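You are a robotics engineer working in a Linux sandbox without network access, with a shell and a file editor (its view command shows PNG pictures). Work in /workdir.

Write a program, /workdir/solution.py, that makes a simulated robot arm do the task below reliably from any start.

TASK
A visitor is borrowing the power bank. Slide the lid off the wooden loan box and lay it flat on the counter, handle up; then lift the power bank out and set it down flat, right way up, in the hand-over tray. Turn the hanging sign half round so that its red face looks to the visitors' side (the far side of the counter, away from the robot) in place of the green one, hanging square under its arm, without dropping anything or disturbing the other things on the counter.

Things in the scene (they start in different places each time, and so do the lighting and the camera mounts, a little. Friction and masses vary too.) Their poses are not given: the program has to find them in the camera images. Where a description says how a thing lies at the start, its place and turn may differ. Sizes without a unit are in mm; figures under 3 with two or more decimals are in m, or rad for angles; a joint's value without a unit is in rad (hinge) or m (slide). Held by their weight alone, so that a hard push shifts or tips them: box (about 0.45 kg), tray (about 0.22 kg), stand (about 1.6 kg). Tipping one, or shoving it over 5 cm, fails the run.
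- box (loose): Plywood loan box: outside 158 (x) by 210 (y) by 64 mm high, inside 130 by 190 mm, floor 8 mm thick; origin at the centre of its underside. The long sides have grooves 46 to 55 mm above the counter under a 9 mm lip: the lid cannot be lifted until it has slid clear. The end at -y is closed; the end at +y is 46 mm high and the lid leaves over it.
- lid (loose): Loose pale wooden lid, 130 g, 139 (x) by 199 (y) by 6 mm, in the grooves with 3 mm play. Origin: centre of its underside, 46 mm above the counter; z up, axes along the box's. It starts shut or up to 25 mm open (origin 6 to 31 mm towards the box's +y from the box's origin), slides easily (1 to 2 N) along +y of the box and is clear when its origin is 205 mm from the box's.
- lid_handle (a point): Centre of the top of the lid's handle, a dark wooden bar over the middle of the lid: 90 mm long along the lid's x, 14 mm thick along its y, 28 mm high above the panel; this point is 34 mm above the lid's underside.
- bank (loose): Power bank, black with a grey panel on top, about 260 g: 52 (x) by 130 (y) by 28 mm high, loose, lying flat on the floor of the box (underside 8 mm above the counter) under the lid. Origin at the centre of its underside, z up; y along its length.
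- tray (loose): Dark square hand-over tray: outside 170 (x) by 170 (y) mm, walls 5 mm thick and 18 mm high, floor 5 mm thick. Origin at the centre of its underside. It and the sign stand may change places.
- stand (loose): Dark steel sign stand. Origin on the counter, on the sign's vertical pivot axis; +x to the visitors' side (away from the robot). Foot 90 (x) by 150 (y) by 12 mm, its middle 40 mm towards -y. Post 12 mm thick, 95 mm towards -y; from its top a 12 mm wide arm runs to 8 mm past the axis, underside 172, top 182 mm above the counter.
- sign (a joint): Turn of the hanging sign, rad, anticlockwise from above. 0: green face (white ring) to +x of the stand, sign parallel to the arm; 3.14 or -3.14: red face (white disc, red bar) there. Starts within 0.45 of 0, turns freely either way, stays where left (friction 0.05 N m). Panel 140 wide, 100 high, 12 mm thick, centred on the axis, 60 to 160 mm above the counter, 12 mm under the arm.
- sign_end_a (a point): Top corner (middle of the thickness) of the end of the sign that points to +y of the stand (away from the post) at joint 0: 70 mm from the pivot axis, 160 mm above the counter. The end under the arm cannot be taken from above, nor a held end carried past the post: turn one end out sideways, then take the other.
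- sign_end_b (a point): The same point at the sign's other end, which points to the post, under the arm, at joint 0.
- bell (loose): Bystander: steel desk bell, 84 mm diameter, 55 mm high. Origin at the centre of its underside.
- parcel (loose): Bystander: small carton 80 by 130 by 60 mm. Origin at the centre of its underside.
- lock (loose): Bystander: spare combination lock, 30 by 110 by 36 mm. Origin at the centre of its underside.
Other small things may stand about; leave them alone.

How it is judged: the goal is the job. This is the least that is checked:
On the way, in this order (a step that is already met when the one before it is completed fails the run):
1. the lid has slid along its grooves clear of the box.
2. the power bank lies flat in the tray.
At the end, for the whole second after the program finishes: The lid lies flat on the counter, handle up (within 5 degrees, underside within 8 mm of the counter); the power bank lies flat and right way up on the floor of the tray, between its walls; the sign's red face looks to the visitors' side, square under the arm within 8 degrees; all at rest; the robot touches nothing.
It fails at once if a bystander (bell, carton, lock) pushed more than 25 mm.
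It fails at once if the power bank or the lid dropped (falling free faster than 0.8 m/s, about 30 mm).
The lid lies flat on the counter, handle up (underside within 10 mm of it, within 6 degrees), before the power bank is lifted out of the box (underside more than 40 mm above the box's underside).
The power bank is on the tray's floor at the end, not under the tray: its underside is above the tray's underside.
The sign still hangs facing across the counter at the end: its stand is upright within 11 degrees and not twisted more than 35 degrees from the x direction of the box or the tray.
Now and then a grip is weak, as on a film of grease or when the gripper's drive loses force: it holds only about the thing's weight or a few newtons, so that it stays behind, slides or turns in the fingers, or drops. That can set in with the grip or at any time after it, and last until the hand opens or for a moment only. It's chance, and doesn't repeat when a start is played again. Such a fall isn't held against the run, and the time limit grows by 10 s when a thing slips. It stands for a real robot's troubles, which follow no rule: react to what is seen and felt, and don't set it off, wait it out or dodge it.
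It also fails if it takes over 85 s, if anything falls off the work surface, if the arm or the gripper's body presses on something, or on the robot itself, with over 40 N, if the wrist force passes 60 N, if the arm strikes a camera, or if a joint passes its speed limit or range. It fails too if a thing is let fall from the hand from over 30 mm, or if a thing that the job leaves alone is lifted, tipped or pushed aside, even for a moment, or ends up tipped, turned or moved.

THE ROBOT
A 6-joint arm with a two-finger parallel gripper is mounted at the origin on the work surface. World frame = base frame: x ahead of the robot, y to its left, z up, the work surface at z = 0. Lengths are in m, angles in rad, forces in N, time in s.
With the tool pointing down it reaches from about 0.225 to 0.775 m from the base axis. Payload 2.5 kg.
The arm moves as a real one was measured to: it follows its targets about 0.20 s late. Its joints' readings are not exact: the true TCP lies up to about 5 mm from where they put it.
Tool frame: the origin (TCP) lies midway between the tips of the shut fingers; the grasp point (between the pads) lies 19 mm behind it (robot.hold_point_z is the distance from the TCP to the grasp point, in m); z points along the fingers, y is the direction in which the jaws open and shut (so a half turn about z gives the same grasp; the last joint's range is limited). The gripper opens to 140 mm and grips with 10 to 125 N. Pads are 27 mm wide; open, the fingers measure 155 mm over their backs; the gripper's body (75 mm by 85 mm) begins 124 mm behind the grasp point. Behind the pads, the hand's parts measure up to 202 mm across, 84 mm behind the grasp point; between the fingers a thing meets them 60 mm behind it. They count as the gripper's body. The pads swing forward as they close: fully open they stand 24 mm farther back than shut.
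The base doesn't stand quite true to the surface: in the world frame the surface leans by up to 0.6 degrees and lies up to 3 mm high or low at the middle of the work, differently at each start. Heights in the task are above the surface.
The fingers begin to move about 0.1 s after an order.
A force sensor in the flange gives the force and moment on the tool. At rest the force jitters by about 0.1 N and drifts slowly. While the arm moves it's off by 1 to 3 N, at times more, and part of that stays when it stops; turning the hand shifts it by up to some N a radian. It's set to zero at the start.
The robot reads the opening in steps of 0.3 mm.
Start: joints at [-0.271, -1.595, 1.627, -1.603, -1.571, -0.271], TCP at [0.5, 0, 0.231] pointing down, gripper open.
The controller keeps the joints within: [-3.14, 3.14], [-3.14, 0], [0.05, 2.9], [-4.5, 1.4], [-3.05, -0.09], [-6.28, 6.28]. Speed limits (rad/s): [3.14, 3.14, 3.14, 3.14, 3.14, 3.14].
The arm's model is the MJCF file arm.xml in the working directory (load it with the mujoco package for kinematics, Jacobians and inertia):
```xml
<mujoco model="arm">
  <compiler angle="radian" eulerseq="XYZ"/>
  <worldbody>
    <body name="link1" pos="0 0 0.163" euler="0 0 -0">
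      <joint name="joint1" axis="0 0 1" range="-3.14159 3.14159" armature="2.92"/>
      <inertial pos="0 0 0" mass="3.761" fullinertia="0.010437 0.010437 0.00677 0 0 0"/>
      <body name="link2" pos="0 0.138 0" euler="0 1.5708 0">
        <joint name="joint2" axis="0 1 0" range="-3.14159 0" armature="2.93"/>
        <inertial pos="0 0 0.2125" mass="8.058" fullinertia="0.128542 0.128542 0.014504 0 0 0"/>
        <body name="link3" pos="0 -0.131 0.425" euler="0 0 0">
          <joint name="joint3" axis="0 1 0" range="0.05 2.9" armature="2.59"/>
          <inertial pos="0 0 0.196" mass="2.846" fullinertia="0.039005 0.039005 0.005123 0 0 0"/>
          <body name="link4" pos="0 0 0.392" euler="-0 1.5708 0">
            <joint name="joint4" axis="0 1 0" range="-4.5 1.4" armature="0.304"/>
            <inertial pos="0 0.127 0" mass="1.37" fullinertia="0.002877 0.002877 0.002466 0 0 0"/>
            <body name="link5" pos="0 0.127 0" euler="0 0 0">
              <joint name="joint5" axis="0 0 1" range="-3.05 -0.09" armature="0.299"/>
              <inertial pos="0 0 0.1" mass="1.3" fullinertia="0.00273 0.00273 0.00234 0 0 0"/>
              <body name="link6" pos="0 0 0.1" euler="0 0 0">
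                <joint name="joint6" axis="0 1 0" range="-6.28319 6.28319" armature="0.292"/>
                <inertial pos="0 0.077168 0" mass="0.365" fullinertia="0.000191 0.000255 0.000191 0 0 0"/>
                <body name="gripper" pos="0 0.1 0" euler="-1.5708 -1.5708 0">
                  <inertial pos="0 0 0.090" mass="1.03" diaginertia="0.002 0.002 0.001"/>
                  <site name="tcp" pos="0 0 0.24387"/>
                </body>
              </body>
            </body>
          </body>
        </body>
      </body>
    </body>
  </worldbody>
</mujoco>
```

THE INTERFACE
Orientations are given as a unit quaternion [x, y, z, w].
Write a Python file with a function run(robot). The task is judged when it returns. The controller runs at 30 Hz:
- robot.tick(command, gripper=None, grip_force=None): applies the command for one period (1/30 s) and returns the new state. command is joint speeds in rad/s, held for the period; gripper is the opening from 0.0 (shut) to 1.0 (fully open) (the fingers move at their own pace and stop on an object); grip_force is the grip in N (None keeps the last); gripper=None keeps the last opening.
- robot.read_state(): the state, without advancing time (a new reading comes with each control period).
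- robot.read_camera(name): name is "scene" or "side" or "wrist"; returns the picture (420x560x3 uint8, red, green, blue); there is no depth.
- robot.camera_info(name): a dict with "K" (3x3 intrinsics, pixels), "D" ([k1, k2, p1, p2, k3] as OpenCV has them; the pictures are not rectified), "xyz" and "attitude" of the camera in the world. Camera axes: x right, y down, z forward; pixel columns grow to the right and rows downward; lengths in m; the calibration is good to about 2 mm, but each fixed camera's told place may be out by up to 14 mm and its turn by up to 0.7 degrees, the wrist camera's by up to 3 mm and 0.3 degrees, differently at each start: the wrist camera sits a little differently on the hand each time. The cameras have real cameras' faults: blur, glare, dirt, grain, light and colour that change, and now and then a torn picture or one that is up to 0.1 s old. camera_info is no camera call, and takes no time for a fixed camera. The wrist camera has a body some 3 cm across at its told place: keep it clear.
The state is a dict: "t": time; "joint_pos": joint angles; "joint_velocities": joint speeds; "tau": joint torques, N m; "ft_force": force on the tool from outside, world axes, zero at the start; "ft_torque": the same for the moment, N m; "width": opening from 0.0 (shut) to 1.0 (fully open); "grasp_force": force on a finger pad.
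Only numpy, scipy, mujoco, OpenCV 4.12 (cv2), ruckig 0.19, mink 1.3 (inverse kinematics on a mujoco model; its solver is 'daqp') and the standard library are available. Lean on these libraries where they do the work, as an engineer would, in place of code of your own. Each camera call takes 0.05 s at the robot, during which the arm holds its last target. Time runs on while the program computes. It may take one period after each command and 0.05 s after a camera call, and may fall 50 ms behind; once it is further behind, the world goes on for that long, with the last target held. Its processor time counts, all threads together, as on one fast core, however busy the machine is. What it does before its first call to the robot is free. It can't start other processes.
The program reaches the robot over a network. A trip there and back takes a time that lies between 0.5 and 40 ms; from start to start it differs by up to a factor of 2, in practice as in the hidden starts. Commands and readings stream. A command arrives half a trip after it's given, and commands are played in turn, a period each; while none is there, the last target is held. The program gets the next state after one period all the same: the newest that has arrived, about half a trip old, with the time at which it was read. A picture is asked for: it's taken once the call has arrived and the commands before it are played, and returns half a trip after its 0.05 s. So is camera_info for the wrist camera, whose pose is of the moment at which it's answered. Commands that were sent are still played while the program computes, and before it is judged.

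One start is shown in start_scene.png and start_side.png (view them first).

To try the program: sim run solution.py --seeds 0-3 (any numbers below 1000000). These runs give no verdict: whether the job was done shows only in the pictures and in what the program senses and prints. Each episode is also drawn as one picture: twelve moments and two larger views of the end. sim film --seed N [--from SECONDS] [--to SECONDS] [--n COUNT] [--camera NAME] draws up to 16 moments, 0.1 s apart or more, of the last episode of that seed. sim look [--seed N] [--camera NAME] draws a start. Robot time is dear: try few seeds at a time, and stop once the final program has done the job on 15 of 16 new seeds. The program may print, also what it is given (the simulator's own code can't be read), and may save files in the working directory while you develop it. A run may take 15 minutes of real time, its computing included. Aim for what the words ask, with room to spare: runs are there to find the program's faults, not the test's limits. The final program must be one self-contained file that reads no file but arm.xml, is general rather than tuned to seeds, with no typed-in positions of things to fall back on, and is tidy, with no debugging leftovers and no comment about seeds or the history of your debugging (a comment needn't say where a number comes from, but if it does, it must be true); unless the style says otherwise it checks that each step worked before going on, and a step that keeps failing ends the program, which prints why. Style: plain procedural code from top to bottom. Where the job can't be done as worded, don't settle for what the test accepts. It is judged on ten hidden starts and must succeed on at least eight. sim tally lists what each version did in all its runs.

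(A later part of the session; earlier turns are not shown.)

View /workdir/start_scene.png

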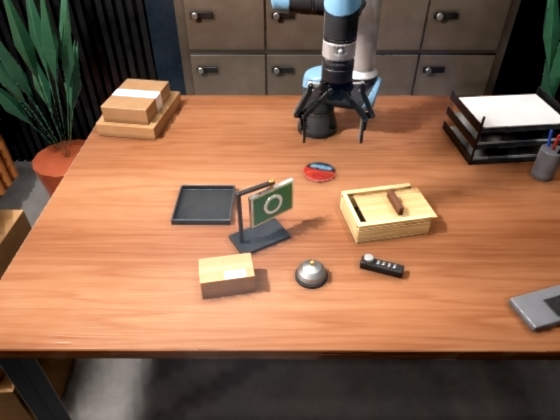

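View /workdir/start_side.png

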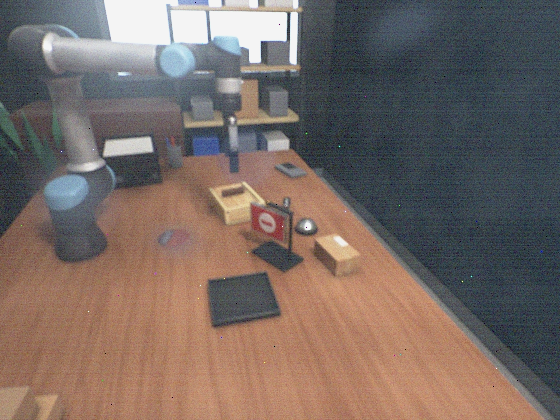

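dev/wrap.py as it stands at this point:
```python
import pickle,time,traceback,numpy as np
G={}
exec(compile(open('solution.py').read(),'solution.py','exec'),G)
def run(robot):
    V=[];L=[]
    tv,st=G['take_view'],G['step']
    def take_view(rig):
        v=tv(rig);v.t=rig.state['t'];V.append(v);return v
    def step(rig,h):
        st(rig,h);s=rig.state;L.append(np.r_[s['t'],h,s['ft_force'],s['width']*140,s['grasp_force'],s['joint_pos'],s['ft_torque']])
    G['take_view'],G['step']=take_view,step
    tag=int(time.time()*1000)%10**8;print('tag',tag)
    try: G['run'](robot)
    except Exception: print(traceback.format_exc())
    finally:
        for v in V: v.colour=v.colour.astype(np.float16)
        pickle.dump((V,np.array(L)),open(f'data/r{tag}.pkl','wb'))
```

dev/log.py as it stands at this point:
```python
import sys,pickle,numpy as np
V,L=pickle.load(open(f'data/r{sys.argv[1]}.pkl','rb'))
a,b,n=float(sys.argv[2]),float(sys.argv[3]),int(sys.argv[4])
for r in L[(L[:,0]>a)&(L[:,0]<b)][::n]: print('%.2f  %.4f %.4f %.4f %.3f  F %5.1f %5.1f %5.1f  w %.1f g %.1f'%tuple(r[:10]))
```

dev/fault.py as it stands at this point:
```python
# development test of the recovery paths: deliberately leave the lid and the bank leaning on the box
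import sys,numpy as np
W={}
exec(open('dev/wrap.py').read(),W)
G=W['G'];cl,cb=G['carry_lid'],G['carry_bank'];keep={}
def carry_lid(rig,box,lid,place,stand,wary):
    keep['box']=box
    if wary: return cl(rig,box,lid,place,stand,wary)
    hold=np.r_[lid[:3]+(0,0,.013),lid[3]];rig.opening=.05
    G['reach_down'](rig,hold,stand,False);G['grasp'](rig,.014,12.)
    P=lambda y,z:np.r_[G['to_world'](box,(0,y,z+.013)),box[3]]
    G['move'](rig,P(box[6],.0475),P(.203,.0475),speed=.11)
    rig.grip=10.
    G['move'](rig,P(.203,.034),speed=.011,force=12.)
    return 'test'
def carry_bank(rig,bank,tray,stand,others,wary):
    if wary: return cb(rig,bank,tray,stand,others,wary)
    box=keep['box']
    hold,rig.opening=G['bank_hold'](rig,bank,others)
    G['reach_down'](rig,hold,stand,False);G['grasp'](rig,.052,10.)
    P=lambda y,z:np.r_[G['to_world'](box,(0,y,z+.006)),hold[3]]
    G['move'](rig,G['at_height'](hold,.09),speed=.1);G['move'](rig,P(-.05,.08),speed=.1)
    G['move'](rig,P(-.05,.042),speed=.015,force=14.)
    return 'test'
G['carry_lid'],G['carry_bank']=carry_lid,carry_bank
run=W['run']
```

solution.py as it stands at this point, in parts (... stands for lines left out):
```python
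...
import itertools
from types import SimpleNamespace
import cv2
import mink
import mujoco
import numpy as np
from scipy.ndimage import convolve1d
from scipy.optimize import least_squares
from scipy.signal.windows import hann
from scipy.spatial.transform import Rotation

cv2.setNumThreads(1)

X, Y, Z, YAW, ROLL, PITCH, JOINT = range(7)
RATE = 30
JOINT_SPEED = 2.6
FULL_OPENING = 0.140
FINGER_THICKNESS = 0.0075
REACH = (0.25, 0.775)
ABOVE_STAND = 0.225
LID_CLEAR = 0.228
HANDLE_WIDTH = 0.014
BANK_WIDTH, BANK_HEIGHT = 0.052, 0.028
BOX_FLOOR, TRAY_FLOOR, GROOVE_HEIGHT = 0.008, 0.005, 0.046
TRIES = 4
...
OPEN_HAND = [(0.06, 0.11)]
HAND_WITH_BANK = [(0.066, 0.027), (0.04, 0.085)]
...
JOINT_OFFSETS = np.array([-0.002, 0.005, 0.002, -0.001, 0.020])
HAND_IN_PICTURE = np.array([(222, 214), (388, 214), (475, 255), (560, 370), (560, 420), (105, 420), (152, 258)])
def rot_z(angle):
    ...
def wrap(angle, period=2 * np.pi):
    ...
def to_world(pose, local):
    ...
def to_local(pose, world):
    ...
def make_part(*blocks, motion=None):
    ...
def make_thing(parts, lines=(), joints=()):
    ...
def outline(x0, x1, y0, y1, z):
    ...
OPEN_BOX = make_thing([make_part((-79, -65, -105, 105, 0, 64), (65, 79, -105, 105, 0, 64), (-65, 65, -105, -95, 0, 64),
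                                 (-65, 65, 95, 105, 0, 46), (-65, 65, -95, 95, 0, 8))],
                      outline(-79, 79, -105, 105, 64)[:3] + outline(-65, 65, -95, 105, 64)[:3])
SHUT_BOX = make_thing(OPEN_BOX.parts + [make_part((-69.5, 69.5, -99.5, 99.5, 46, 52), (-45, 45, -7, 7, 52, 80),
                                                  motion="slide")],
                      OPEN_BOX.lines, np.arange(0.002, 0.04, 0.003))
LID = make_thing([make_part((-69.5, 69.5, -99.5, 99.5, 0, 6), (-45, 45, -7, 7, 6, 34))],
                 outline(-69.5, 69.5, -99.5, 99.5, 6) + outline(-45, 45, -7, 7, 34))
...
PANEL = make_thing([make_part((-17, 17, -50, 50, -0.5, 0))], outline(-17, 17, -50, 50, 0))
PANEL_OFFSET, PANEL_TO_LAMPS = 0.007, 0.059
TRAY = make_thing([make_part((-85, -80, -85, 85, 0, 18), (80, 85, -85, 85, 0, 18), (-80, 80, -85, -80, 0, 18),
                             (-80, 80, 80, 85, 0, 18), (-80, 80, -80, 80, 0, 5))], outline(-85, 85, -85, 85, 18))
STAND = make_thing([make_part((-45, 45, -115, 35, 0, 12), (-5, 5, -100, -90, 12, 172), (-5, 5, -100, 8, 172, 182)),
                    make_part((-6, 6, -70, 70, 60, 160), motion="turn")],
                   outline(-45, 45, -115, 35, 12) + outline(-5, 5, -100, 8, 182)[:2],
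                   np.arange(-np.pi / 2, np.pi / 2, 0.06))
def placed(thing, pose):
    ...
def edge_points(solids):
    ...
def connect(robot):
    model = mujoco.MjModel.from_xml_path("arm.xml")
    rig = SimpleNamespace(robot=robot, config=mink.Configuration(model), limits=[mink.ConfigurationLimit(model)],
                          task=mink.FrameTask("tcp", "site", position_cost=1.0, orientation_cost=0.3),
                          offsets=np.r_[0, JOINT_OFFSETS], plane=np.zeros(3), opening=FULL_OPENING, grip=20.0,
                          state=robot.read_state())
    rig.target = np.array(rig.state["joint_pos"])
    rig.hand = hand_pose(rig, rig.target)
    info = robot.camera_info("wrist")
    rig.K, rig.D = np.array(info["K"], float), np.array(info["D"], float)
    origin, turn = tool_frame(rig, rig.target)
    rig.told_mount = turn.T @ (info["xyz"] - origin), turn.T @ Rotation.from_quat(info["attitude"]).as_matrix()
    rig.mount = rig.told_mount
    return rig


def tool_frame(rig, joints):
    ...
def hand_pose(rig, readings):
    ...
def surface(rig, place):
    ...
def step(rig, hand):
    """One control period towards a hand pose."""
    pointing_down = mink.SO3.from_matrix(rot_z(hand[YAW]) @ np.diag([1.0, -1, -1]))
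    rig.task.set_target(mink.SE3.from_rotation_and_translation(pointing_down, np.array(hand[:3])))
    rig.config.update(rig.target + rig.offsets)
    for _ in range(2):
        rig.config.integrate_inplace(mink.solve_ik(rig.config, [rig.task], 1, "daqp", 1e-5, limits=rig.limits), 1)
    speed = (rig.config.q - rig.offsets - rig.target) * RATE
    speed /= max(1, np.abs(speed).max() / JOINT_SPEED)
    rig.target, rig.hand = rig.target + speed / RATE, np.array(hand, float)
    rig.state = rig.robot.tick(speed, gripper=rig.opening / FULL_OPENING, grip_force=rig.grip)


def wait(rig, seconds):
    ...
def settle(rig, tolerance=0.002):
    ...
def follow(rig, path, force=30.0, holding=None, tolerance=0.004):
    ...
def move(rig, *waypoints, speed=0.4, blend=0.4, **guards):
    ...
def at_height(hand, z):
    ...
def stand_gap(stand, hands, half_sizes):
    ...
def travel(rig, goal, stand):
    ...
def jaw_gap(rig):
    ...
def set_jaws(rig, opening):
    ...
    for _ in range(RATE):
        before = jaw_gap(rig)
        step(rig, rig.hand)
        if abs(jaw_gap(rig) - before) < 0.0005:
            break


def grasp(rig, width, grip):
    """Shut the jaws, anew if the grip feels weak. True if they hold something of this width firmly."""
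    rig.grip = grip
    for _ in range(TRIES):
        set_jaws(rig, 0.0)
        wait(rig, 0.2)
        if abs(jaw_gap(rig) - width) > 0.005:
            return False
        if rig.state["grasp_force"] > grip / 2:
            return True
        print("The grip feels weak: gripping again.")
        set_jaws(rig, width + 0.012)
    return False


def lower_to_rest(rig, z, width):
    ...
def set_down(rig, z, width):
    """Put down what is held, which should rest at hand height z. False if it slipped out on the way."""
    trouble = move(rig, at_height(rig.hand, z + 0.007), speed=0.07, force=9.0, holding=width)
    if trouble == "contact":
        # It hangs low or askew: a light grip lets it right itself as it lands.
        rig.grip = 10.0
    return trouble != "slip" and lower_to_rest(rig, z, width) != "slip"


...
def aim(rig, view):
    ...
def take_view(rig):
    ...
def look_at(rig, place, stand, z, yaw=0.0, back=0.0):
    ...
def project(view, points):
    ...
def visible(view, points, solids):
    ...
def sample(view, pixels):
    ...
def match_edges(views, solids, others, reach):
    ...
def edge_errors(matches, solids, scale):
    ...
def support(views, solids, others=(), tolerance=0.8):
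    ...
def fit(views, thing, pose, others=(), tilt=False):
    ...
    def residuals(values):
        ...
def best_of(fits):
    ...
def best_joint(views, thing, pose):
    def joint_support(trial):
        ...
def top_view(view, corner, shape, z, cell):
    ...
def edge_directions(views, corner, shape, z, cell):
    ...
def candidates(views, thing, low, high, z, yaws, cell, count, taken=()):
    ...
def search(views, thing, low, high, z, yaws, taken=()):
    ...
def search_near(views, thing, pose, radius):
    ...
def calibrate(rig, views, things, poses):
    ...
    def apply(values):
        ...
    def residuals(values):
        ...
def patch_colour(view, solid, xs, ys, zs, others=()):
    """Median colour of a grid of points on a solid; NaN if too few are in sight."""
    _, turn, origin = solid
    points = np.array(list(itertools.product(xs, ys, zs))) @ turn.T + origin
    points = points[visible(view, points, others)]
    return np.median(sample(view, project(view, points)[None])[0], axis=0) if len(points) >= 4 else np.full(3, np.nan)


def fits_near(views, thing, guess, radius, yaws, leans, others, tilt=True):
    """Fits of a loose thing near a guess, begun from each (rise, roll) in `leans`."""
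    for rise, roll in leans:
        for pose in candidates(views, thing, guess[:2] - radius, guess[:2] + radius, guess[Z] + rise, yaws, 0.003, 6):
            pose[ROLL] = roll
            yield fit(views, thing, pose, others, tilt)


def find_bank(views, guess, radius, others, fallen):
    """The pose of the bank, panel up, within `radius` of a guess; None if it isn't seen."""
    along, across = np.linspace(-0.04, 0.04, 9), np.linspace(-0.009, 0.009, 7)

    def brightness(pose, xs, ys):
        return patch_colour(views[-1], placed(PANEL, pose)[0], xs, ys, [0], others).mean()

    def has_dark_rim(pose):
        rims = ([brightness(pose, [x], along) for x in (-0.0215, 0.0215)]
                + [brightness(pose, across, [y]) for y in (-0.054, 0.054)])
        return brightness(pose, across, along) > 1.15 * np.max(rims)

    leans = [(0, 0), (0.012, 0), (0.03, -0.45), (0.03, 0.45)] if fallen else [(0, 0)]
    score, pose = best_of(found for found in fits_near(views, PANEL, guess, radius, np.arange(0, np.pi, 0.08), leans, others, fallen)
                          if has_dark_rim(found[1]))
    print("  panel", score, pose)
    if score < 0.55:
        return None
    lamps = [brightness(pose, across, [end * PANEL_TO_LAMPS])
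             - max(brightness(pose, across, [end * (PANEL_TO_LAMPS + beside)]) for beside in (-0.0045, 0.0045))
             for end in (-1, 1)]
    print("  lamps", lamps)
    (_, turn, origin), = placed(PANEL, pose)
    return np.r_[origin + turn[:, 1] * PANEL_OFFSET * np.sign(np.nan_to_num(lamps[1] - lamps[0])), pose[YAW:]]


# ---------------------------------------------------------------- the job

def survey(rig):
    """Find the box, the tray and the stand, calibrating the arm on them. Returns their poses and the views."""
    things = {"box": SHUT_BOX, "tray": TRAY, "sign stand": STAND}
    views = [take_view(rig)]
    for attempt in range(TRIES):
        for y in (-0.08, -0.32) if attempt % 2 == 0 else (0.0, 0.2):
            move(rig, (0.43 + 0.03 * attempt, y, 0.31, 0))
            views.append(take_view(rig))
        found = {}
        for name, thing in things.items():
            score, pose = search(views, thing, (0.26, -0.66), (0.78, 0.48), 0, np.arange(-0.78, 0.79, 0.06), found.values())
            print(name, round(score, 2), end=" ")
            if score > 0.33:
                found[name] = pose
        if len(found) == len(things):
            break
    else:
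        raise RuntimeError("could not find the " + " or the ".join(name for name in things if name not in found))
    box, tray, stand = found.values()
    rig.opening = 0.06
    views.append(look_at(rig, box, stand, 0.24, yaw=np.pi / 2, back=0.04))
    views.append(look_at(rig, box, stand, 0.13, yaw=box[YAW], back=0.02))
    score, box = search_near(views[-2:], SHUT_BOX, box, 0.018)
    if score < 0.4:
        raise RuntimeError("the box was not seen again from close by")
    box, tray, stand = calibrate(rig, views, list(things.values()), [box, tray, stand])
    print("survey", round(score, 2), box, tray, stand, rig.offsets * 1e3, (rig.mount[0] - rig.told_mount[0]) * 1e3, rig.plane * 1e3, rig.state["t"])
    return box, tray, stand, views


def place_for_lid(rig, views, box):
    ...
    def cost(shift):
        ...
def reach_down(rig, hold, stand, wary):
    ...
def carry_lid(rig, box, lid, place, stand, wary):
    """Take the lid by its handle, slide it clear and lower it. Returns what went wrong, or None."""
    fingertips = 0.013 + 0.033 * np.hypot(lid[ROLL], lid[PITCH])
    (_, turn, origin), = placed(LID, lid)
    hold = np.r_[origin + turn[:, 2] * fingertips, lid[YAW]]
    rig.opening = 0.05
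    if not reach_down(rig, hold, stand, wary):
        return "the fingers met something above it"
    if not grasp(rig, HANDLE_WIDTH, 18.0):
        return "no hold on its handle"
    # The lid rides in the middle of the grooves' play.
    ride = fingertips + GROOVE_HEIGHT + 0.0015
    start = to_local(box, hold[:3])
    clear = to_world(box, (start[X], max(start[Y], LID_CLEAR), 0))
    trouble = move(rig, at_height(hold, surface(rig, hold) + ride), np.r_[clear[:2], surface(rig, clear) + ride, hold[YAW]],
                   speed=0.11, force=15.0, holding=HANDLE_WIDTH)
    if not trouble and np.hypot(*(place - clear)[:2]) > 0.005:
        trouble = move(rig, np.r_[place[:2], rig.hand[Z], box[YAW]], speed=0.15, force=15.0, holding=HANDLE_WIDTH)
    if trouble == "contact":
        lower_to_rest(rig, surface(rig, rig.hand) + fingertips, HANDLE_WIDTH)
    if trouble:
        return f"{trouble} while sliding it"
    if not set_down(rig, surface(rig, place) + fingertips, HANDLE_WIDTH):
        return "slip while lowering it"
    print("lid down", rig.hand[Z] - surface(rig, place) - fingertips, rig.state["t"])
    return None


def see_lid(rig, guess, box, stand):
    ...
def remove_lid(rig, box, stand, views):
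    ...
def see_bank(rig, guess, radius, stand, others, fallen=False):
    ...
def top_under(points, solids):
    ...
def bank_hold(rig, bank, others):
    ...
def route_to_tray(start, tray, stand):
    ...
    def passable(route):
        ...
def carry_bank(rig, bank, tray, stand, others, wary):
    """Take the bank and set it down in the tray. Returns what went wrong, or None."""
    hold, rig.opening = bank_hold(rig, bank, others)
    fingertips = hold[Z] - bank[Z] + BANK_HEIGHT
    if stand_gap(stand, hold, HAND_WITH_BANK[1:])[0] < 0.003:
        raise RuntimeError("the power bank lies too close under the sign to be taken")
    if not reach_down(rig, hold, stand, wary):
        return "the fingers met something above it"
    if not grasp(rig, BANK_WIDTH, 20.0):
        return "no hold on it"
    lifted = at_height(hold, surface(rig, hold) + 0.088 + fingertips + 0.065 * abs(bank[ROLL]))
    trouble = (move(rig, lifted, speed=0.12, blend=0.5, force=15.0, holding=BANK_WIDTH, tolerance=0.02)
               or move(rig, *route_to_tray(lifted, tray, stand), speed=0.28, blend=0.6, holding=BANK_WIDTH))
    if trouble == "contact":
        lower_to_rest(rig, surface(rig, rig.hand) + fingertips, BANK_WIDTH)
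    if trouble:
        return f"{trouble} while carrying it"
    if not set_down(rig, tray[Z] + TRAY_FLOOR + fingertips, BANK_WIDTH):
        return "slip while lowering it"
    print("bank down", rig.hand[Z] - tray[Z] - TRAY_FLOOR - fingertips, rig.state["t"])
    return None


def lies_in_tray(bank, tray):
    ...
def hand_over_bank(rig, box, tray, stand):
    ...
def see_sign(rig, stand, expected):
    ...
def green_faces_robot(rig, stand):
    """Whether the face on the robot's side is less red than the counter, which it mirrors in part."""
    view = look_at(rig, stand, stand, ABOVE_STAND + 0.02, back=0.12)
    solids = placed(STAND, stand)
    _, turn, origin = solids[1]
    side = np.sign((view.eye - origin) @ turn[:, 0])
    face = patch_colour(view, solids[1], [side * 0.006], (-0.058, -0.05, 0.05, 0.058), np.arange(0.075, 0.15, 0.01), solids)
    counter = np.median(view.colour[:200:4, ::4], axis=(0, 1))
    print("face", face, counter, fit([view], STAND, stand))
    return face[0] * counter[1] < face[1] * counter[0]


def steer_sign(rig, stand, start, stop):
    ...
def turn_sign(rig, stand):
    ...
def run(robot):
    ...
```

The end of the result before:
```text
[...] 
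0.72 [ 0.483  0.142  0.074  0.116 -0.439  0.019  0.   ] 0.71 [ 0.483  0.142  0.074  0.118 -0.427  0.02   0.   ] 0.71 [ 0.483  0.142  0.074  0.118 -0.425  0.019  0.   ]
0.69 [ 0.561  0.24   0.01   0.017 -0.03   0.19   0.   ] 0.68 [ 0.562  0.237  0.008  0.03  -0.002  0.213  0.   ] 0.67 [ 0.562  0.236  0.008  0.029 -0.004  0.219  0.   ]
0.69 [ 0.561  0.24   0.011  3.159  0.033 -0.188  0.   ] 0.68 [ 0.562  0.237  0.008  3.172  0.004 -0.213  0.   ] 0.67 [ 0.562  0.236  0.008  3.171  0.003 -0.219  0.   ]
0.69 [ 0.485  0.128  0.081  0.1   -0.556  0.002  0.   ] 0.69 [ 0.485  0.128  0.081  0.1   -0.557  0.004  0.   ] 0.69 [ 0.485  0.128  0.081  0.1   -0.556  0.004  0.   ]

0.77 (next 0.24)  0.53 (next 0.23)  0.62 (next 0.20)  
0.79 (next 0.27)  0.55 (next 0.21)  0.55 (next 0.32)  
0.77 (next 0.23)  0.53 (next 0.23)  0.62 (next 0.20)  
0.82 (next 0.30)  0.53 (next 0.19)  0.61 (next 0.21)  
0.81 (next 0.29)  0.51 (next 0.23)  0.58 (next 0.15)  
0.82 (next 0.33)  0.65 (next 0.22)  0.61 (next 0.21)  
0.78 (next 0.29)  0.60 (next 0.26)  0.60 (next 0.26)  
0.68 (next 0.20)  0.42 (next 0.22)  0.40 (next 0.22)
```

```bash
cd /workdir; python - <<'E'
s=open('solution.py').read()
def rep(a,b):
    global s
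    assert s.count(a)==1,a
    s=s.replace(a,b)
def between(a,b,new):
    global s
    i=s.index(a);j=s.index(b,i)
    s=s[:i]+new+s[j:]
rep('''    if trouble == "contact":
        # It hangs low or askew: a light grip lets it right itself as it lands.
        rig.grip = 10.0
''','''    if trouble == "contact" and rig.hand[Z] > z + 0.02:
        # It hangs askew and one end has landed: press on gently so that it turns level in the fingers.
        trouble = move(rig, at_height(rig.hand, z + 0.01), speed=0.02, force=22.0, holding=width)
''')
between('    def brightness(pose','    print("  lamps"','''    def brightness(pose, xs, ys):
        return np.nanmean([np.nan] + [patch_colour(view, placed(PANEL, pose)[0], xs, ys, [0], others).mean() for view in views])

    def grey_with_dark_rim(pose):
        red, _, blue = patch_colour(views[-1], placed(PANEL, pose)[0], across, along, [0], others) / counter_colour(views[-1])
        rims = ([brightness(pose, [x], along) for x in (-0.0215, 0.0215)]
                + [brightness(pose, across, [y]) for y in (-0.054, 0.054)])
        return blue > 1.25 * red and brightness(pose, across, along) > 1.15 * np.max(rims)

    leans = [(0, 0), (0.012, 0), (0.035, -0.55), (0.035, 0.55)] if fallen else [(0, 0)]
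    fits = fits_near(views, PANEL, guess, radius, np.arange(0, np.pi, 0.08), leans, others, fallen)
    score, pose = best_of(found for found in fits if grey_with_dark_rim(found[1]))
    print("  panel", score, pose)
    if score < 0.6:
        return None
    pose = fit(views, PANEL, pose, others, fallen)[1]
    print("  tint", patch_colour(views[-1], placed(PANEL, pose)[0], across, along, [0], others) / counter_colour(views[-1]))
    lamps = [brightness(pose, across, [end * PANEL_TO_LAMPS])
             - max(brightness(pose, across, [end * (PANEL_TO_LAMPS + beside)]) for beside in (-0.0045, 0.0045))
             for end in (-1, 1)]
''')
rep('''        return np.nanmean([np.nan] + [patch_colour(view, placed(PANEL, pose)[0], xs, ys, [0], others).mean() for view in views])
''','''        return np.mean([patch_colour(view, placed(PANEL, pose)[0], xs, ys, [0], others) for view in views])
''')
rep('''def fits_near(''','''def counter_colour(view):
    return np.median(view.colour[:200:4, ::4], axis=(0, 1))


def fits_near(''')
rep('''    counter = np.median(view.colour[:200:4, ::4], axis=(0, 1))
    print("face", face, counter, fit([view], STAND, stand))
    return face[0] * counter[1] < face[1] * counter[0]
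''','''    red, green, _ = face / counter_colour(view)
    print("face", green / red)
    return green > red
''')
rep("if score > 0.33:\n                found","if score > 0.3:\n                found")
rep('''    print("survey"''','''    print([round(search_near(views, thing, pose, 0.012)[0], 2) for thing, pose in ((TRAY, tray), (STAND, stand))], tray, stand)
    tray, stand = search_near(views, TRAY, tray, 0.012)[1], search_near(views, STAND, stand, 0.012)[1]
    print("survey"''')
rep("grasp(rig, HANDLE_WIDTH, 18.0)","grasp(rig, HANDLE_WIDTH)")
rep("grasp(rig, BANK_WIDTH, 20.0)","grasp(rig, BANK_WIDTH)")
rep("def grasp(rig, width, grip):","def grasp(rig, width):")
rep("    rig.grip = grip\n","")
rep("> grip / 2","> GRIP / 2")
rep("grip_force=rig.grip","grip_force=GRIP")
rep(" grip=20.0,\n","\n")
rep("FULL_OPENING = 0.140\n","GRIP = 15.0\nFULL_OPENING = 0.140\n")
open('solution.py','w').write(s)
f=open('dev/fault.py').read()
f=f.replace(",.014,12.)",",.014)").replace(",.052,10.)",",.052)").replace("    if wary: return cl","    if True: return cl")
open('dev/fault.py','w').write(f)
E
sim run dev/fault.py --seeds 7; sim run dev/wrap.py --seeds 8-11
```

```text
seed 7: ran (74.58 s, 2.63 s of it while the program computed)
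  peaks (forces smoothed over 0.04 s; joint_speed as a share of its limit): {'wrist_N': 15.63, 'joint_speed': 0.57}
  printed:
    tag 18860717
    box 0.75 tray 0.48 sign stand 0.45 [np.float64(0.49), np.float64(0.55)] [ 0.438  -0.4081 -0.0016  0.0985  0.      0.      0.    ] [ 0.6074 -0.1255 -0.0002  0.3032  0.      0.     -0.2763]
    survey 0.78 [ 0.4767  0.2253  0.0018 -0.0197  0.      0.      0.0282] [ 0.4402 -0.4081 -0.0019  0.0992  0.      0.      0.    ] [ 0.6063 -0.1257 -0.0004  0.3158  0.      0.     -0.3126] [ 0.     -1.3384  5.9838  1.7631 -1.9342 23.2575] [ 0.6563 -0.2422  0.1725] [ 0.5386 -0.7005  5.4516] 8.8167
    lid place (np.float64(0.0), np.float64(0.0)) 0.0
    lid down 0.0006435123969694215 16.95
    lid 0.8178215475367319 [ 0.4812  0.4531  0.0036 -0.0182  0.0009 -0.0066  0.    ] 0.7208975633369329 [ 0.4766  0.2253  0.0028 -0.0199  0.      0.      0.    ] 20.9583
      panel 0.8582090905700702 [0.4813 0.2183 0.0387 3.0876 0.     0.     0.    ]
      tint [1.5127 2.0226 2.576 ]
      lamps [np.float32(67.07903), np.float32(-6.622856)]
    bank [0.4817 0.2253 0.0387 3.0873 0.     0.     0.    ] [0.005  0.0001 0.0359] 21.6083
    pads 0.038750000000000014 0.039250000000000014 -0.008
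    Power bank: test.
      panel 0.8439871730603477 [0.4764 0.1766 0.0699 3.1053 0.5256 0.0074 0.    ]
      tint [0.8048 1.0414 1.2958]
      lamps [np.float32(61.008026), np.float32(-8.229168)]
    bank [0.4767 0.1827 0.0663 3.1054 0.5253 0.0075 0.    ] [0.0948 0.5842 0.0683] 35.3417
    bank [0.4767 0.1827 0.0663 3.1054 0.5253 0.0075 0.    ] [ 0.0009 -0.0426  0.0636] 35.3417
    pads 0.039250000000000014 0.039250000000000014 -0.008
    route gap [0.1931 0.1773] [array([ 0.4402, -0.4081,  0.1315,  1.67  ])]
    bank down -0.0061113932571987 50.25
      panel 0.8608925650884635 [ 0.4406 -0.4124  0.0313  0.1005  0.      0.      0.    ]
      tint [1.5054 2.0446 2.5785]
      lamps [np.float32(-20.277073), np.float32(76.806496)]
    bank [ 0.4399 -0.4055  0.0312  0.1005  0.      0.      0.    ] [-0.      0.0026  0.0331] 53.4
    sign 0.50362000705978 [ 0.6067 -0.124  -0.0005  0.2985  0.      0.     -0.2972] 55.3583
    sign 0.5425631037406047 [ 0.6074 -0.1245 -0.0005  0.2899  0.      0.     -1.5545] 63.6417
    sign 0.45884797593565924 [ 0.6072 -0.124  -0.0006  0.2893  0.      0.     -0.0058] 72.0
    face 1.3445551
    Done at 73.3 s.
seed 7 drawn, picture: /workdir/pics/film_14_7.png
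1 run
seed 8: ran (69.35 s, 2.7 s of it while the program computed)
  peaks (forces smoothed over 0.04 s; joint_speed as a share of its limit): {'wrist_N': 15.82, 'joint_speed': 0.59}
  printed:
    tag 18931195
    box 0.72 tray 0.54 sign stand 0.58 [np.float64(0.56), np.float64(0.58)] [ 0.4581 -0.431   0.0004  0.0376  0.      0.     -0.    ] [ 0.4937 -0.1592 -0.0002  0.1567  0.      0.     -0.318 ]
    survey 0.74 [ 0.5639  0.2596 -0.001   0.1803  0.      0.      0.0161] [ 0.4582 -0.4308  0.0006  0.037   0.      0.      0.    ] [ 0.4937 -0.1593 -0.0002  0.1567  0.      0.     -0.318 ] [ 0.     -1.5034  5.3564  2.5648  0.7725 15.6261] [ 0.7514  0.2517 -0.1576] [-0.4904 -0.3469 -2.0026] 8.8
    lid place (np.float64(0.0), np.float64(0.0)) 0.0
    lid down 0.0005850262611104204 17.075
    lid 0.8128530263667474 [ 0.5233  0.4842 -0.0018  0.1784  0.0005  0.0037  0.    ] 0.7088275786085604 [ 0.5639  0.2591 -0.0007  0.1806  0.      0.      0.    ] 21.0833
      panel 0.8742206513047702 [0.5588 0.2518 0.0353 0.1419 0.     0.     0.    ]
      tint [1.714  2.3184 2.8971]
      lamps [np.float32(-8.781624), np.float32(96.53814)]
    bank [0.5578 0.2588 0.0353 0.1418 0.     0.     0.    ] [-0.0061  0.0008  0.036 ] 21.7167
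    pads 0.03825000000000001 0.039250000000000014 -0.008
    Power bank: slip while carrying it.
      panel 0.9230928688180868 [ 0.559   0.2519  0.0351  0.1395 -0.0009  0.0256  0.    ]
      tint [1.5429 2.0869 2.6446]
      lamps [np.float32(-7.107704), np.float32(76.51246)]
    bank [ 0.5581  0.2589  0.035   0.1394 -0.0012  0.0284  0.    ] [0.1253 0.6855 0.0344] 31.15
    bank [ 0.5581  0.2589  0.035   0.1394 -0.0012  0.0284  0.    ] [-0.0058  0.0008  0.0357] 31.15
    pads 0.03825000000000001 0.039250000000000014 -0.008
    route gap [0.2821 0.1072] [array([ 0.3537, -0.0393,  0.0931, -1.4314]), array([ 0.3537, -0.4308,  0.0931, -1.5338]), array([ 0.4582, -0.4308,  0.0931, -1.5338])]
    bank down -0.0005306476557080083 45.4417
      panel 0.8584328362531298 [ 0.458  -0.4374  0.0333  3.1773  0.      0.      0.    ]
      tint [1.6822 2.3941 3.0988]
      lamps [np.float32(67.35754), np.float32(-27.538445)]
    bank [ 0.4577 -0.4304  0.0333  3.1772  0.      0.      0.    ] [-0.0004  0.0003  0.0327] 48.4917
    sign 0.5738221897127431 [ 0.4939 -0.1581 -0.0002  0.1483  0.      0.     -0.3113] 50.325
    sign 0.5980808954864619 [ 0.4941 -0.1587 -0.0002  0.1475  0.      0.     -1.5574] 58.4833
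    sign 0.5763459631518724 [ 0.4937 -0.1582 -0.0002  0.1579  0.      0.     -0.0087] 66.7667
    face 1.8611377
    Done at 68.0 s.
seed 9: ran (54.85 s, 2.02 s of it while the program computed)
  peaks (forces smoothed over 0.04 s; joint_speed as a share of its limit): {'wrist_N': 28.54, 'joint_speed': 0.58}
  printed:
    tag 18931137
    box 0.78 tray 0.48 sign stand 0.58 [np.float64(0.52), np.float64(0.58)] [ 0.4169 -0.2398  0.0004  0.0552  0.      0.     -0.    ] [ 0.5357 -0.3936  0.0005 -0.0205  0.      0.      0.2507]
    survey 0.6 [ 0.6197 -0.0041 -0.0003  0.1776  0.      0.      0.0289] [ 0.4167 -0.2397  0.0009  0.0566  0.      0.      0.    ] [ 0.5357 -0.3936  0.0004 -0.0206  0.      0.      0.2507] [ 0.     -1.9585  3.938   1.9199  1.1709 16.987 ] [-0.2423 -1.0645 -0.0302] [-0.0973 -1.6715 -1.6108] 8.5167
    lid place (np.float64(0.0), np.float64(0.0)) 0.0
    lid down -0.00011972451785591427 16.4917
    lid 0.765518749860848 [ 0.5793  0.2205 -0.0018  0.1769 -0.0064  0.004   0.    ] 0.7128738494382725 [ 0.6195 -0.0043 -0.0007  0.1775  0.      0.      0.    ] 20.4917
      panel 0.8430232513269711 [ 0.6131 -0.0135  0.0353  3.2516  0.      0.      0.    ]
      tint [1.2823 1.6321 2.022 ]
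      lamps [np.float32(57.520912), np.float32(-6.6880608)]
    bank [ 0.6123 -0.0066  0.0353  3.2525  0.      0.      0.    ] [-0.0075 -0.0009  0.036 ] 21.15
    pads 0.03725000000000001 0.039250000000000014 -0.008
    route gap [0.2626 0.0529] [array([ 0.4167, -0.2397,  0.0937, -1.5142])]
    bank down 0.00031283320451554273 30.9417
      panel 0.8341043118819358 [ 0.417  -0.2466  0.0335  0.0586  0.      0.      0.    ]
      tint [1.4317 1.8201 2.2002]
      lamps [np.float32(-23.726818), np.float32(47.53817)]
    bank [ 0.4166 -0.2396  0.0335  0.0585  0.      0.      0.    ] [-0.0001  0.0001  0.0326] 34.025
    sign 0.5386312854024958 [ 0.5359 -0.3934  0.0005 -0.0243  0.      0.      0.25  ] 35.7667
    sign 0.5608261775775638 [ 0.5355 -0.3937  0.0005 -0.0221  0.      0.     -1.5815] 43.6833
    sign 0.5764953955016093 [ 0.5356 -0.3939  0.0005 -0.0266  0.      0.      0.0038] 52.3
    face 1.6353252
    Done at 53.5 s.
seed 10: ran (58.25 s, 2.08 s of it while the program computed)
  peaks (forces smoothed over 0.04 s; joint_speed as a share of its limit): {'wrist_N': 10.9, 'joint_speed': 0.59}
  printed:
    tag 18931210
    box 0.76 tray 0.53 sign stand 0.55 [np.float64(0.54), np.float64(0.45)] [ 0.5166 -0.4476 -0.0011  0.0885  0.      0.      0.    ] [ 0.4633 -0.162  -0.0006  0.0523  0.      0.      0.3204]
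    survey 0.66 [ 0.6373  0.1571 -0.0003 -0.0437  0.      0.      0.0099] [ 0.5166 -0.4478 -0.0014  0.0884  0.      0.      0.    ] [ 0.466  -0.1609 -0.0006  0.0231  0.      0.      0.2793] [ 0.     -2.0064  5.1055  1.8455 -1.2993 20.5726] [ 1.1546  0.9839 -0.1293] [-0.404  -1.0448  1.5004] 8.8417
    lid place (np.float64(0.0), np.float64(0.0)) 0.0
    lid down 0.0007201241012632122 17.0333
    lid 0.8031684181938943 [ 0.6476  0.3849  0.0004 -0.0428  0.0015  0.0072  0.    ] 0.7441854325731067 [ 0.6372  0.157   0.0002 -0.0443  0.      0.      0.    ] 21.0333
      panel 0.8579366544956677 [ 0.6363  0.1658  0.0363 -0.0672  0.      0.      0.    ]
      tint [1.3136 1.8537 2.537 ]
      lamps [np.float32(-15.658455), np.float32(73.682274)]
    bank [ 0.6368  0.1727  0.0363 -0.0674  0.      0.      0.    ] [-0.0011  0.0157  0.0361] 21.7
    pads 0.039250000000000014 0.039250000000000014 -0.008
    route gap [0.2569 0.1241] [array([ 0.306 , -0.0409,  0.0937,  1.5034]), array([ 0.306 , -0.4478,  0.0937,  1.6592]), array([ 0.5166, -0.4478,  0.0937,  1.6592])]
    bank down 0.00044414753457916196 33.95
      panel 0.8610811222695681 [ 0.5166 -0.4544  0.0319  3.2277  0.      0.      0.    ]
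      tint [1.512  2.1174 2.8736]
      lamps [np.float32(64.13711), np.float32(-28.504677)]
    bank [ 0.516  -0.4474  0.0318  3.2284  0.      0.      0.    ] [-0.0006  0.0005  0.0332] 37.0667
    sign 0.5472176838720598 [ 0.4635 -0.1612 -0.0006  0.043   0.      0.      0.333 ] 39.2
    sign 0.5908650717769894 [ 0.463  -0.1619 -0.0006  0.049   0.      0.      1.5449] 46.9833
    sign 0.6005591855413392 [ 0.4625 -0.1626 -0.0004  0.053   0.      0.     -0.0156] 55.6333
    face 1.8380514
    Done at 57.0 s.
seed 11: ran (57.49 s, 2.22 s of it while the program computed)
  peaks (forces smoothed over 0.04 s; joint_speed as a share of its limit): {'wrist_N': 13.6, 'joint_speed': 0.57}
  printed:
    tag 18931084
    box 0.63 tray 0.61 sign stand 0.53 [np.float64(0.61), np.float64(0.47)] [ 0.5466 -0.4648 -0.0016  0.0133  0.      0.     -0.    ] [ 0.6345 -0.1649 -0.003  -0.1491  0.      0.     -0.2664]
    survey 0.64 [ 0.4898  0.2079 -0.0044 -0.0847  0.      0.      0.0291] [ 0.5466 -0.4645 -0.0013  0.0126  0.      0.      0.    ] [ 0.637  -0.166  -0.0034 -0.1854  0.      0.     -0.2836] [ 0.     -2.2995  4.3807  3.4506  1.0197 17.2183] [ 1.9758 -0.9456 -1.1329] [-3.5258 -1.1651 -4.2494] 8.8833
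    lid place (np.float64(0.0), np.float64(0.0)) 0.0
    lid down 0.000757321973513421 17.0167
    lid 0.7958325029780166 [ 0.5091  0.4349 -0.0054 -0.0852 -0.0034 -0.0073  0.    ] 0.7682500303999413 [ 0.4896  0.2073 -0.0045 -0.0853  0.      0.      0.    ] 21.025
      panel 0.86319281668972 [0.4968 0.205  0.0315 3.0573 0.     0.     0.    ]
      tint [1.4203 1.9399 2.6526]
      lamps [np.float32(64.28404), np.float32(-12.278191)]
    bank [0.4974 0.212  0.0315 3.0574 0.     0.     0.    ] [0.0074 0.0053 0.036 ] 21.6667
    pads 0.03775000000000001 0.039250000000000014 -0.008
    route gap [0.2813 0.1409] [array([ 0.477 , -0.046 ,  0.0896,  1.4866]), array([ 0.477 , -0.4645,  0.0896,  1.5834]), array([ 0.5466, -0.4645,  0.0896,  1.5834])]
    bank down -0.00010591966565002154 33.05
      panel 0.8541687382767712 [ 0.5459 -0.4714  0.0314  0.0149  0.      0.      0.    ]
      tint [1.4593 2.044  2.8525]
      lamps [np.float32(-24.216034), np.float32(87.27371)]
    bank [ 0.5458 -0.4644  0.0314  0.0149  0.      0.      0.    ] [-0.0008  0.0002  0.0326] 36.1
    sign 0.5628929217570888 [ 0.6343 -0.1646 -0.0034 -0.1474  0.      0.     -0.2687] 38.2667
    sign 0.5899995665885832 [ 0.6334 -0.1647 -0.0034 -0.1382  0.      0.     -1.5814] 46.3917
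    sign 0.5516117462349492 [ 0.6341 -0.1647 -0.0034 -0.1417  0.      0.      0.0232] 54.9083
    face 1.7655402
    Done at 56.2 s.
seed 8 drawn, picture: /workdir/pics/film_18_8.png
seed 9 drawn, picture: /workdir/pics/film_18_9.png
seed 10 drawn, picture: /workdir/pics/film_18_10.png
seed 11 drawn, picture: /workdir/pics/film_18_11.png
4 run
```

```bash
cd /workdir; python - <<'E'
import pickle,numpy as np
for t in (18931137,18931195):
    V,L=pickle.load(open(f'data/r{t}.pkl','rb'))
    F=L[:,5:8];d=np.linalg.norm(F[6:]-F[:-6],axis=1)
    print([(round(L[i+6,0],2),round(d[i],1)) for i in np.flatnonzero(d>6)])
E
python dev/log.py 18931137 28 31.5 2; python dev/log.py 18931195 25 27 2
```

View /workdir/pics/film_18_9.png

```text
[(np.float64(16.19), np.float64(12.4)), (np.float64(16.23), np.float64(10.1)), (np.float64(16.26), np.float64(11.8)), (np.float64(16.29), np.float64(10.1)), (np.float64(16.32), np.float64(6.6)), (np.float64(16.39), np.float64(9.3)), (np.float64(16.42), np.float64(6.9)), (np.float64(16.46), np.float64(9.6)), (np.float64(16.49), np.float64(8.2)), (np.float64(30.64), np.float64(19.6)), (np.float64(30.68), np.float64(29.9)), (np.float64(30.71), np.float64(35.9)), (np.float64(30.74), np.float64(30.1)), (np.float64(30.78), np.float64(23.9)), (np.float64(30.81), np.float64(19.0)), (np.float64(30.88), np.float64(16.9)), (np.float64(30.91), np.float64(24.5)), (np.float64(30.94), np.float64(19.7)), (np.float64(30.98), np.float64(14.6)), (np.float64(31.01), np.float64(10.8)), (np.float64(31.04), np.float64(7.7)), (np.float64(31.08), np.float64(10.5)), (np.float64(31.11), np.float64(9.0)), (np.float64(31.14), np.float64(7.4)), (np.float64(31.18), np.float64(6.6))]
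[(np.float64(16.77), np.float64(12.4)), (np.float64(16.81), np.float64(11.4)), (np.float64(16.84), np.float64(15.3)), (np.float64(16.88), np.float64(11.1)), (np.float64(16.91), np.float64(7.9)), (np.float64(16.98), np.float64(8.1)), (np.float64(17.01), np.float64(7.8)), (np.float64(17.04), np.float64(12.2)), (np.float64(17.08), np.float64(8.6)), (np.float64(45.14), np.float64(9.6)), (np.float64(45.18), np.float64(17.5)), (np.float64(45.21), np.float64(20.2)), (np.float64(45.24), np.float64(16.4)), (np.float64(45.28), np.float64(12.8)), (np.float64(45.31), np.float64(10.8)), (np.float64(45.38), np.float64(10.2)), (np.float64(45.41), np.float64(14.2)), (np.float64(45.44), np.float64(11.0)), (np.float64(45.48), np.float64(8.0))]
28.01  0.4167 -0.2397 0.0937 -1.514  F  -4.6  -2.7  -3.4  w 51.3 g 15.7
28.07  0.4167 -0.2397 0.0937 -1.514  F  -4.9  -2.6  -3.5  w 51.3 g 15.7
28.14  0.4167 -0.2397 0.0937 -1.514  F  -4.4  -2.3  -3.1  w 51.3 g 15.7
28.21  0.4167 -0.2397 0.0936 -1.514  F  -3.9  -2.4  -2.9  w 51.3 g 15.7
28.27  0.4167 -0.2397 0.0926 -1.514  F  -4.2  -2.4  -2.8  w 51.3 g 15.7
28.34  0.4167 -0.2397 0.0903 -1.514  F  -3.8  -2.6  -2.1  w 51.3 g 15.7
28.41  0.4167 -0.2397 0.0866 -1.514  F  -3.6  -2.1  -1.6  w 51.3 g 15.7
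28.48  0.4167 -0.2397 0.0821 -1.514  F  -4.1  -2.4  -2.1  w 51.3 g 15.7
28.54  0.4167 -0.2397 0.0774 -1.514  F  -4.2  -3.0  -3.5  w 51.3 g 15.7
28.61  0.4167 -0.2397 0.0727 -1.514  F  -3.7  -2.1  -2.8  w 51.3 g 15.7
28.68  0.4167 -0.2397 0.0681 -1.514  F  -4.2  -3.1  -2.7  w 51.3 g 15.7
28.74  0.4167 -0.2397 0.0634 -1.514  F  -4.7  -2.7  -2.2  w 51.3 g 15.7
28.81  0.4167 -0.2397 0.0587 -1.514  F  -4.1  -3.5  -2.4  w 51.3 g 15.7
28.88  0.4167 -0.2397 0.0541 -1.514  F  -4.8  -3.0  -3.4  w 51.3 g 15.7
28.94  0.4167 -0.2397 0.0494 -1.514  F  -4.4  -2.6  -3.3  w 51.3 g 15.7
29.01  0.4167 -0.2397 0.0447 -1.514  F  -4.0  -3.5  -2.9  w 51.3 g 15.7
29.07  0.4167 -0.2397 0.0401 -1.514  F  -3.5  -2.6  -2.6  w 51.3 g 15.7
29.14  0.4167 -0.2397 0.0354 -1.514  F  -3.7  -2.8  -2.4  w 51.3 g 15.7
29.21  0.4167 -0.2397 0.0307 -1.514  F  -4.3  -2.6  -2.8  w 51.3 g 15.7
29.27  0.4167 -0.2397 0.0262 -1.514  F  -4.1  -2.8  -2.6  w 51.3 g 15.7
29.34  0.4167 -0.2397 0.0224 -1.514  F  -4.4  -2.7  -2.4  w 51.3 g 15.7
29.41  0.4167 -0.2397 0.0201 -1.514  F  -3.5  -2.2  -3.1  w 51.3 g 15.7
29.48  0.4167 -0.2397 0.0191 -1.514  F  -4.1  -3.2  -2.6  w 51.3 g 15.7
29.54  0.4167 -0.2397 0.0189 -1.514  F  -4.0  -3.9  -2.9  w 51.3 g 15.7
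29.61  0.4167 -0.2397 0.0189 -1.514  F  -3.3  -3.6  -2.3  w 51.3 g 15.7
29.68  0.4167 -0.2397 0.0189 -1.514  F  -4.2  -2.4  -2.5  w 51.3 g 15.7
29.74  0.4167 -0.2397 0.0189 -1.514  F  -4.6  -2.2  -2.1  w 51.3 g 15.7
29.81  0.4167 -0.2397 0.0189 -1.514  F  -4.6  -2.1  -2.6  w 51.3 g 15.7
29.88  0.4167 -0.2397 0.0185 -1.514  F  -4.7  -2.3  -2.7  w 51.3 g 15.7
29.94  0.4167 -0.2397 0.0178 -1.514  F  -4.6  -2.3  -2.5  w 51.3 g 15.7
30.01  0.4167 -0.2397 0.0171 -1.514  F  -4.2  -2.1  -2.7  w 51.3 g 15.7
30.07  0.4167 -0.2397 0.0164 -1.514  F  -3.7  -2.1  -2.6  w 51.3 g 15.7
30.14  0.4167 -0.2397 0.0156 -1.514  F  -4.5  -2.8  -2.5  w 51.3 g 15.7
30.21  0.4167 -0.2397 0.0149 -1.514  F  -4.0  -2.3  -2.1  w 51.3 g 15.7
30.27  0.4167 -0.2397 0.0142 -1.514  F  -3.9  -2.2  -2.5  w 51.3 g 15.7
30.34  0.4167 -0.2397 0.0134 -1.514  F  -3.8  -2.1  -3.2  w 51.3 g 15.7
30.41  0.4167 -0.2397 0.0127 -1.514  F  -4.2  -2.8  -2.3  w 51.3 g 15.7
30.48  0.4167 -0.2397 0.0120 -1.514  F  -4.2  -2.7  -2.3  w 51.3 g 15.7
30.54  0.4167 -0.2397 0.0112 -1.514  F  -3.8  -2.8  -3.0  w 51.3 g 15.7
30.61  0.4167 -0.2397 0.0105 -1.514  F  -3.6  -3.0  -2.3  w 51.3 g 15.8
30.68  0.4166 -0.2396 0.0122 -1.514  F -12.1   6.3  25.1  w 51.3 g 18.1
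30.74  0.4166 -0.2396 0.0122 -1.514  F -12.8   6.2  24.3  w 51.3 g 18.0
30.81  0.4166 -0.2396 0.0122 -1.514  F  -9.5   3.3  14.6  w 51.3 g 17.1
30.88  0.4166 -0.2396 0.0122 -1.514  F  -7.6   1.3   9.6  w 51.3 g 16.7
30.94  0.4166 -0.2396 0.0122 -1.514  F  -6.3   0.3   6.6  w 51.3 g 16.5
31.01  0.4166 -0.2396 0.0122 -1.514  F  -5.8  -0.2   5.1  w 51.3 g 16.4
31.07  0.4166 -0.2396 0.0122 -1.514  F  -3.9  -2.3   0.5  w 57.2 g 0.0
31.14  0.4166 -0.2396 0.0122 -1.514  F  -4.1  -2.6   0.1  w 69.6 g 0.0
31.21  0.4166 -0.2396 0.0122 -1.514  F  -4.0  -2.5   0.1  w 69.9 g 0.0
31.27  0.4166 -0.2396 0.0124 -1.514  F  -4.1  -2.4   0.1  w 69.9 g 0.0
31.34  0.4166 -0.2396 0.0149 -1.514  F  -4.3  -2.7   0.0  w 69.9 g 0.0
31.41  0.4166 -0.2396 0.0239 -1.514  F  -4.7  -2.3  -0.3  w 69.9 g 0.0
31.48  0.4166 -0.2396 0.0416 -1.514  F  -4.5  -2.5  -1.5  w 69.9 g 0.0
25.01  0.5583 0.2588 0.0133 -1.429  F  -1.2   8.8   0.3  w 77.6 g 0.0
25.07  0.5583 0.2588 0.0133 -1.429  F  -1.5   9.1   0.2  w 77.6 g 0.0
25.14  0.5583 0.2588 0.0133 -1.429  F  -1.4   8.8  -0.1  w 63.4 g 0.0
25.21  0.5583 0.2588 0.0133 -1.429  F  -1.0   9.1  -0.0  w 51.3 g 16.1
25.27  0.5583 0.2588 0.0133 -1.429  F  -1.9   8.5   2.6  w 51.3 g 16.5
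25.34  0.5583 0.2588 0.0133 -1.429  F  -2.2   8.6   2.6  w 51.3 g 16.5
25.41  0.5583 0.2588 0.0133 -1.429  F  -2.2   8.5   2.1  w 51.3 g 16.4
25.48  0.5583 0.2588 0.0133 -1.429  F  -1.7   8.7   0.9  w 51.6 g 10.3
25.54  0.5583 0.2588 0.0133 -1.429  F  -1.8   8.6   1.0  w 51.6 g 8.0
25.61  0.5583 0.2588 0.0139 -1.429  F  -1.8   8.6   0.9  w 51.6 g 7.8
25.68  0.5583 0.2588 0.0156 -1.429  F  -1.6   8.4   0.1  w 51.6 g 7.7
25.74  0.5583 0.2588 0.0191 -1.429  F  -2.0   8.9  -0.5  w 51.6 g 7.6
25.81  0.5583 0.2588 0.0245 -1.429  F  -1.6   9.0  -0.8  w 51.6 g 7.4
25.88  0.5583 0.2588 0.0315 -1.429  F  -0.7   8.1  -1.7  w 51.6 g 7.0
25.94  0.5583 0.2588 0.0393 -1.429  F  -1.0   8.2  -0.5  w 51.6 g 6.4
26.01  0.5583 0.2588 0.0473 -1.429  F  -1.6   8.2  -1.5  w 51.6 g 5.6
26.07  0.5583 0.2588 0.0553 -1.429  F  -3.2   8.0  -1.3  w 51.0 g 6.5
26.14  0.5583 0.2588 0.0593 -1.429  F  -1.7   8.8  -0.8  w 24.8 g 0.0
26.21  0.5583 0.2588 0.0593 -1.429  F  -1.8   8.5  -0.2  w 1.5 g 0.0
26.27  0.5583 0.2588 0.0593 -1.429  F  -1.2   8.1  -0.2  w 0.0 g 0.0
26.34  0.5583 0.2588 0.0593 -1.429  F  -0.3   8.6   0.1  w 0.0 g 0.0
26.41  0.5583 0.2588 0.0593 -1.429  F  -1.6   8.8   0.1  w 0.0 g 0.0
26.48  0.5583 0.2588 0.0593 -1.429  F  -1.5   8.5  -0.2  w 0.0 g 0.0
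26.54  0.5583 0.2588 0.0593 -1.429  F  -2.0   8.7  -0.2  w 0.0 g 0.0
26.61  0.5583 0.2588 0.0593 -1.429  F  -1.8   8.4  -1.0  w 0.0 g 0.0
26.68  0.5583 0.2588 0.0593 -1.429  F  -1.9   8.4  -0.8  w 14.2 g 0.0
26.74  0.5583 0.2588 0.0593 -1.429  F  -2.1   8.5  -0.8  w 30.7 g 0.0
26.81  0.5583 0.2588 0.0593 -1.429  F  -2.3   8.8  -0.7  w 47.2 g 0.0
26.88  0.5583 0.2588 0.0593 -1.429  F  -2.2   8.7  -0.7  w 64.0 g 0.0
26.94  0.5583 0.2588 0.0593 -1.429  F  -2.2   8.5  -0.9  w 69.9 g 0.0
```

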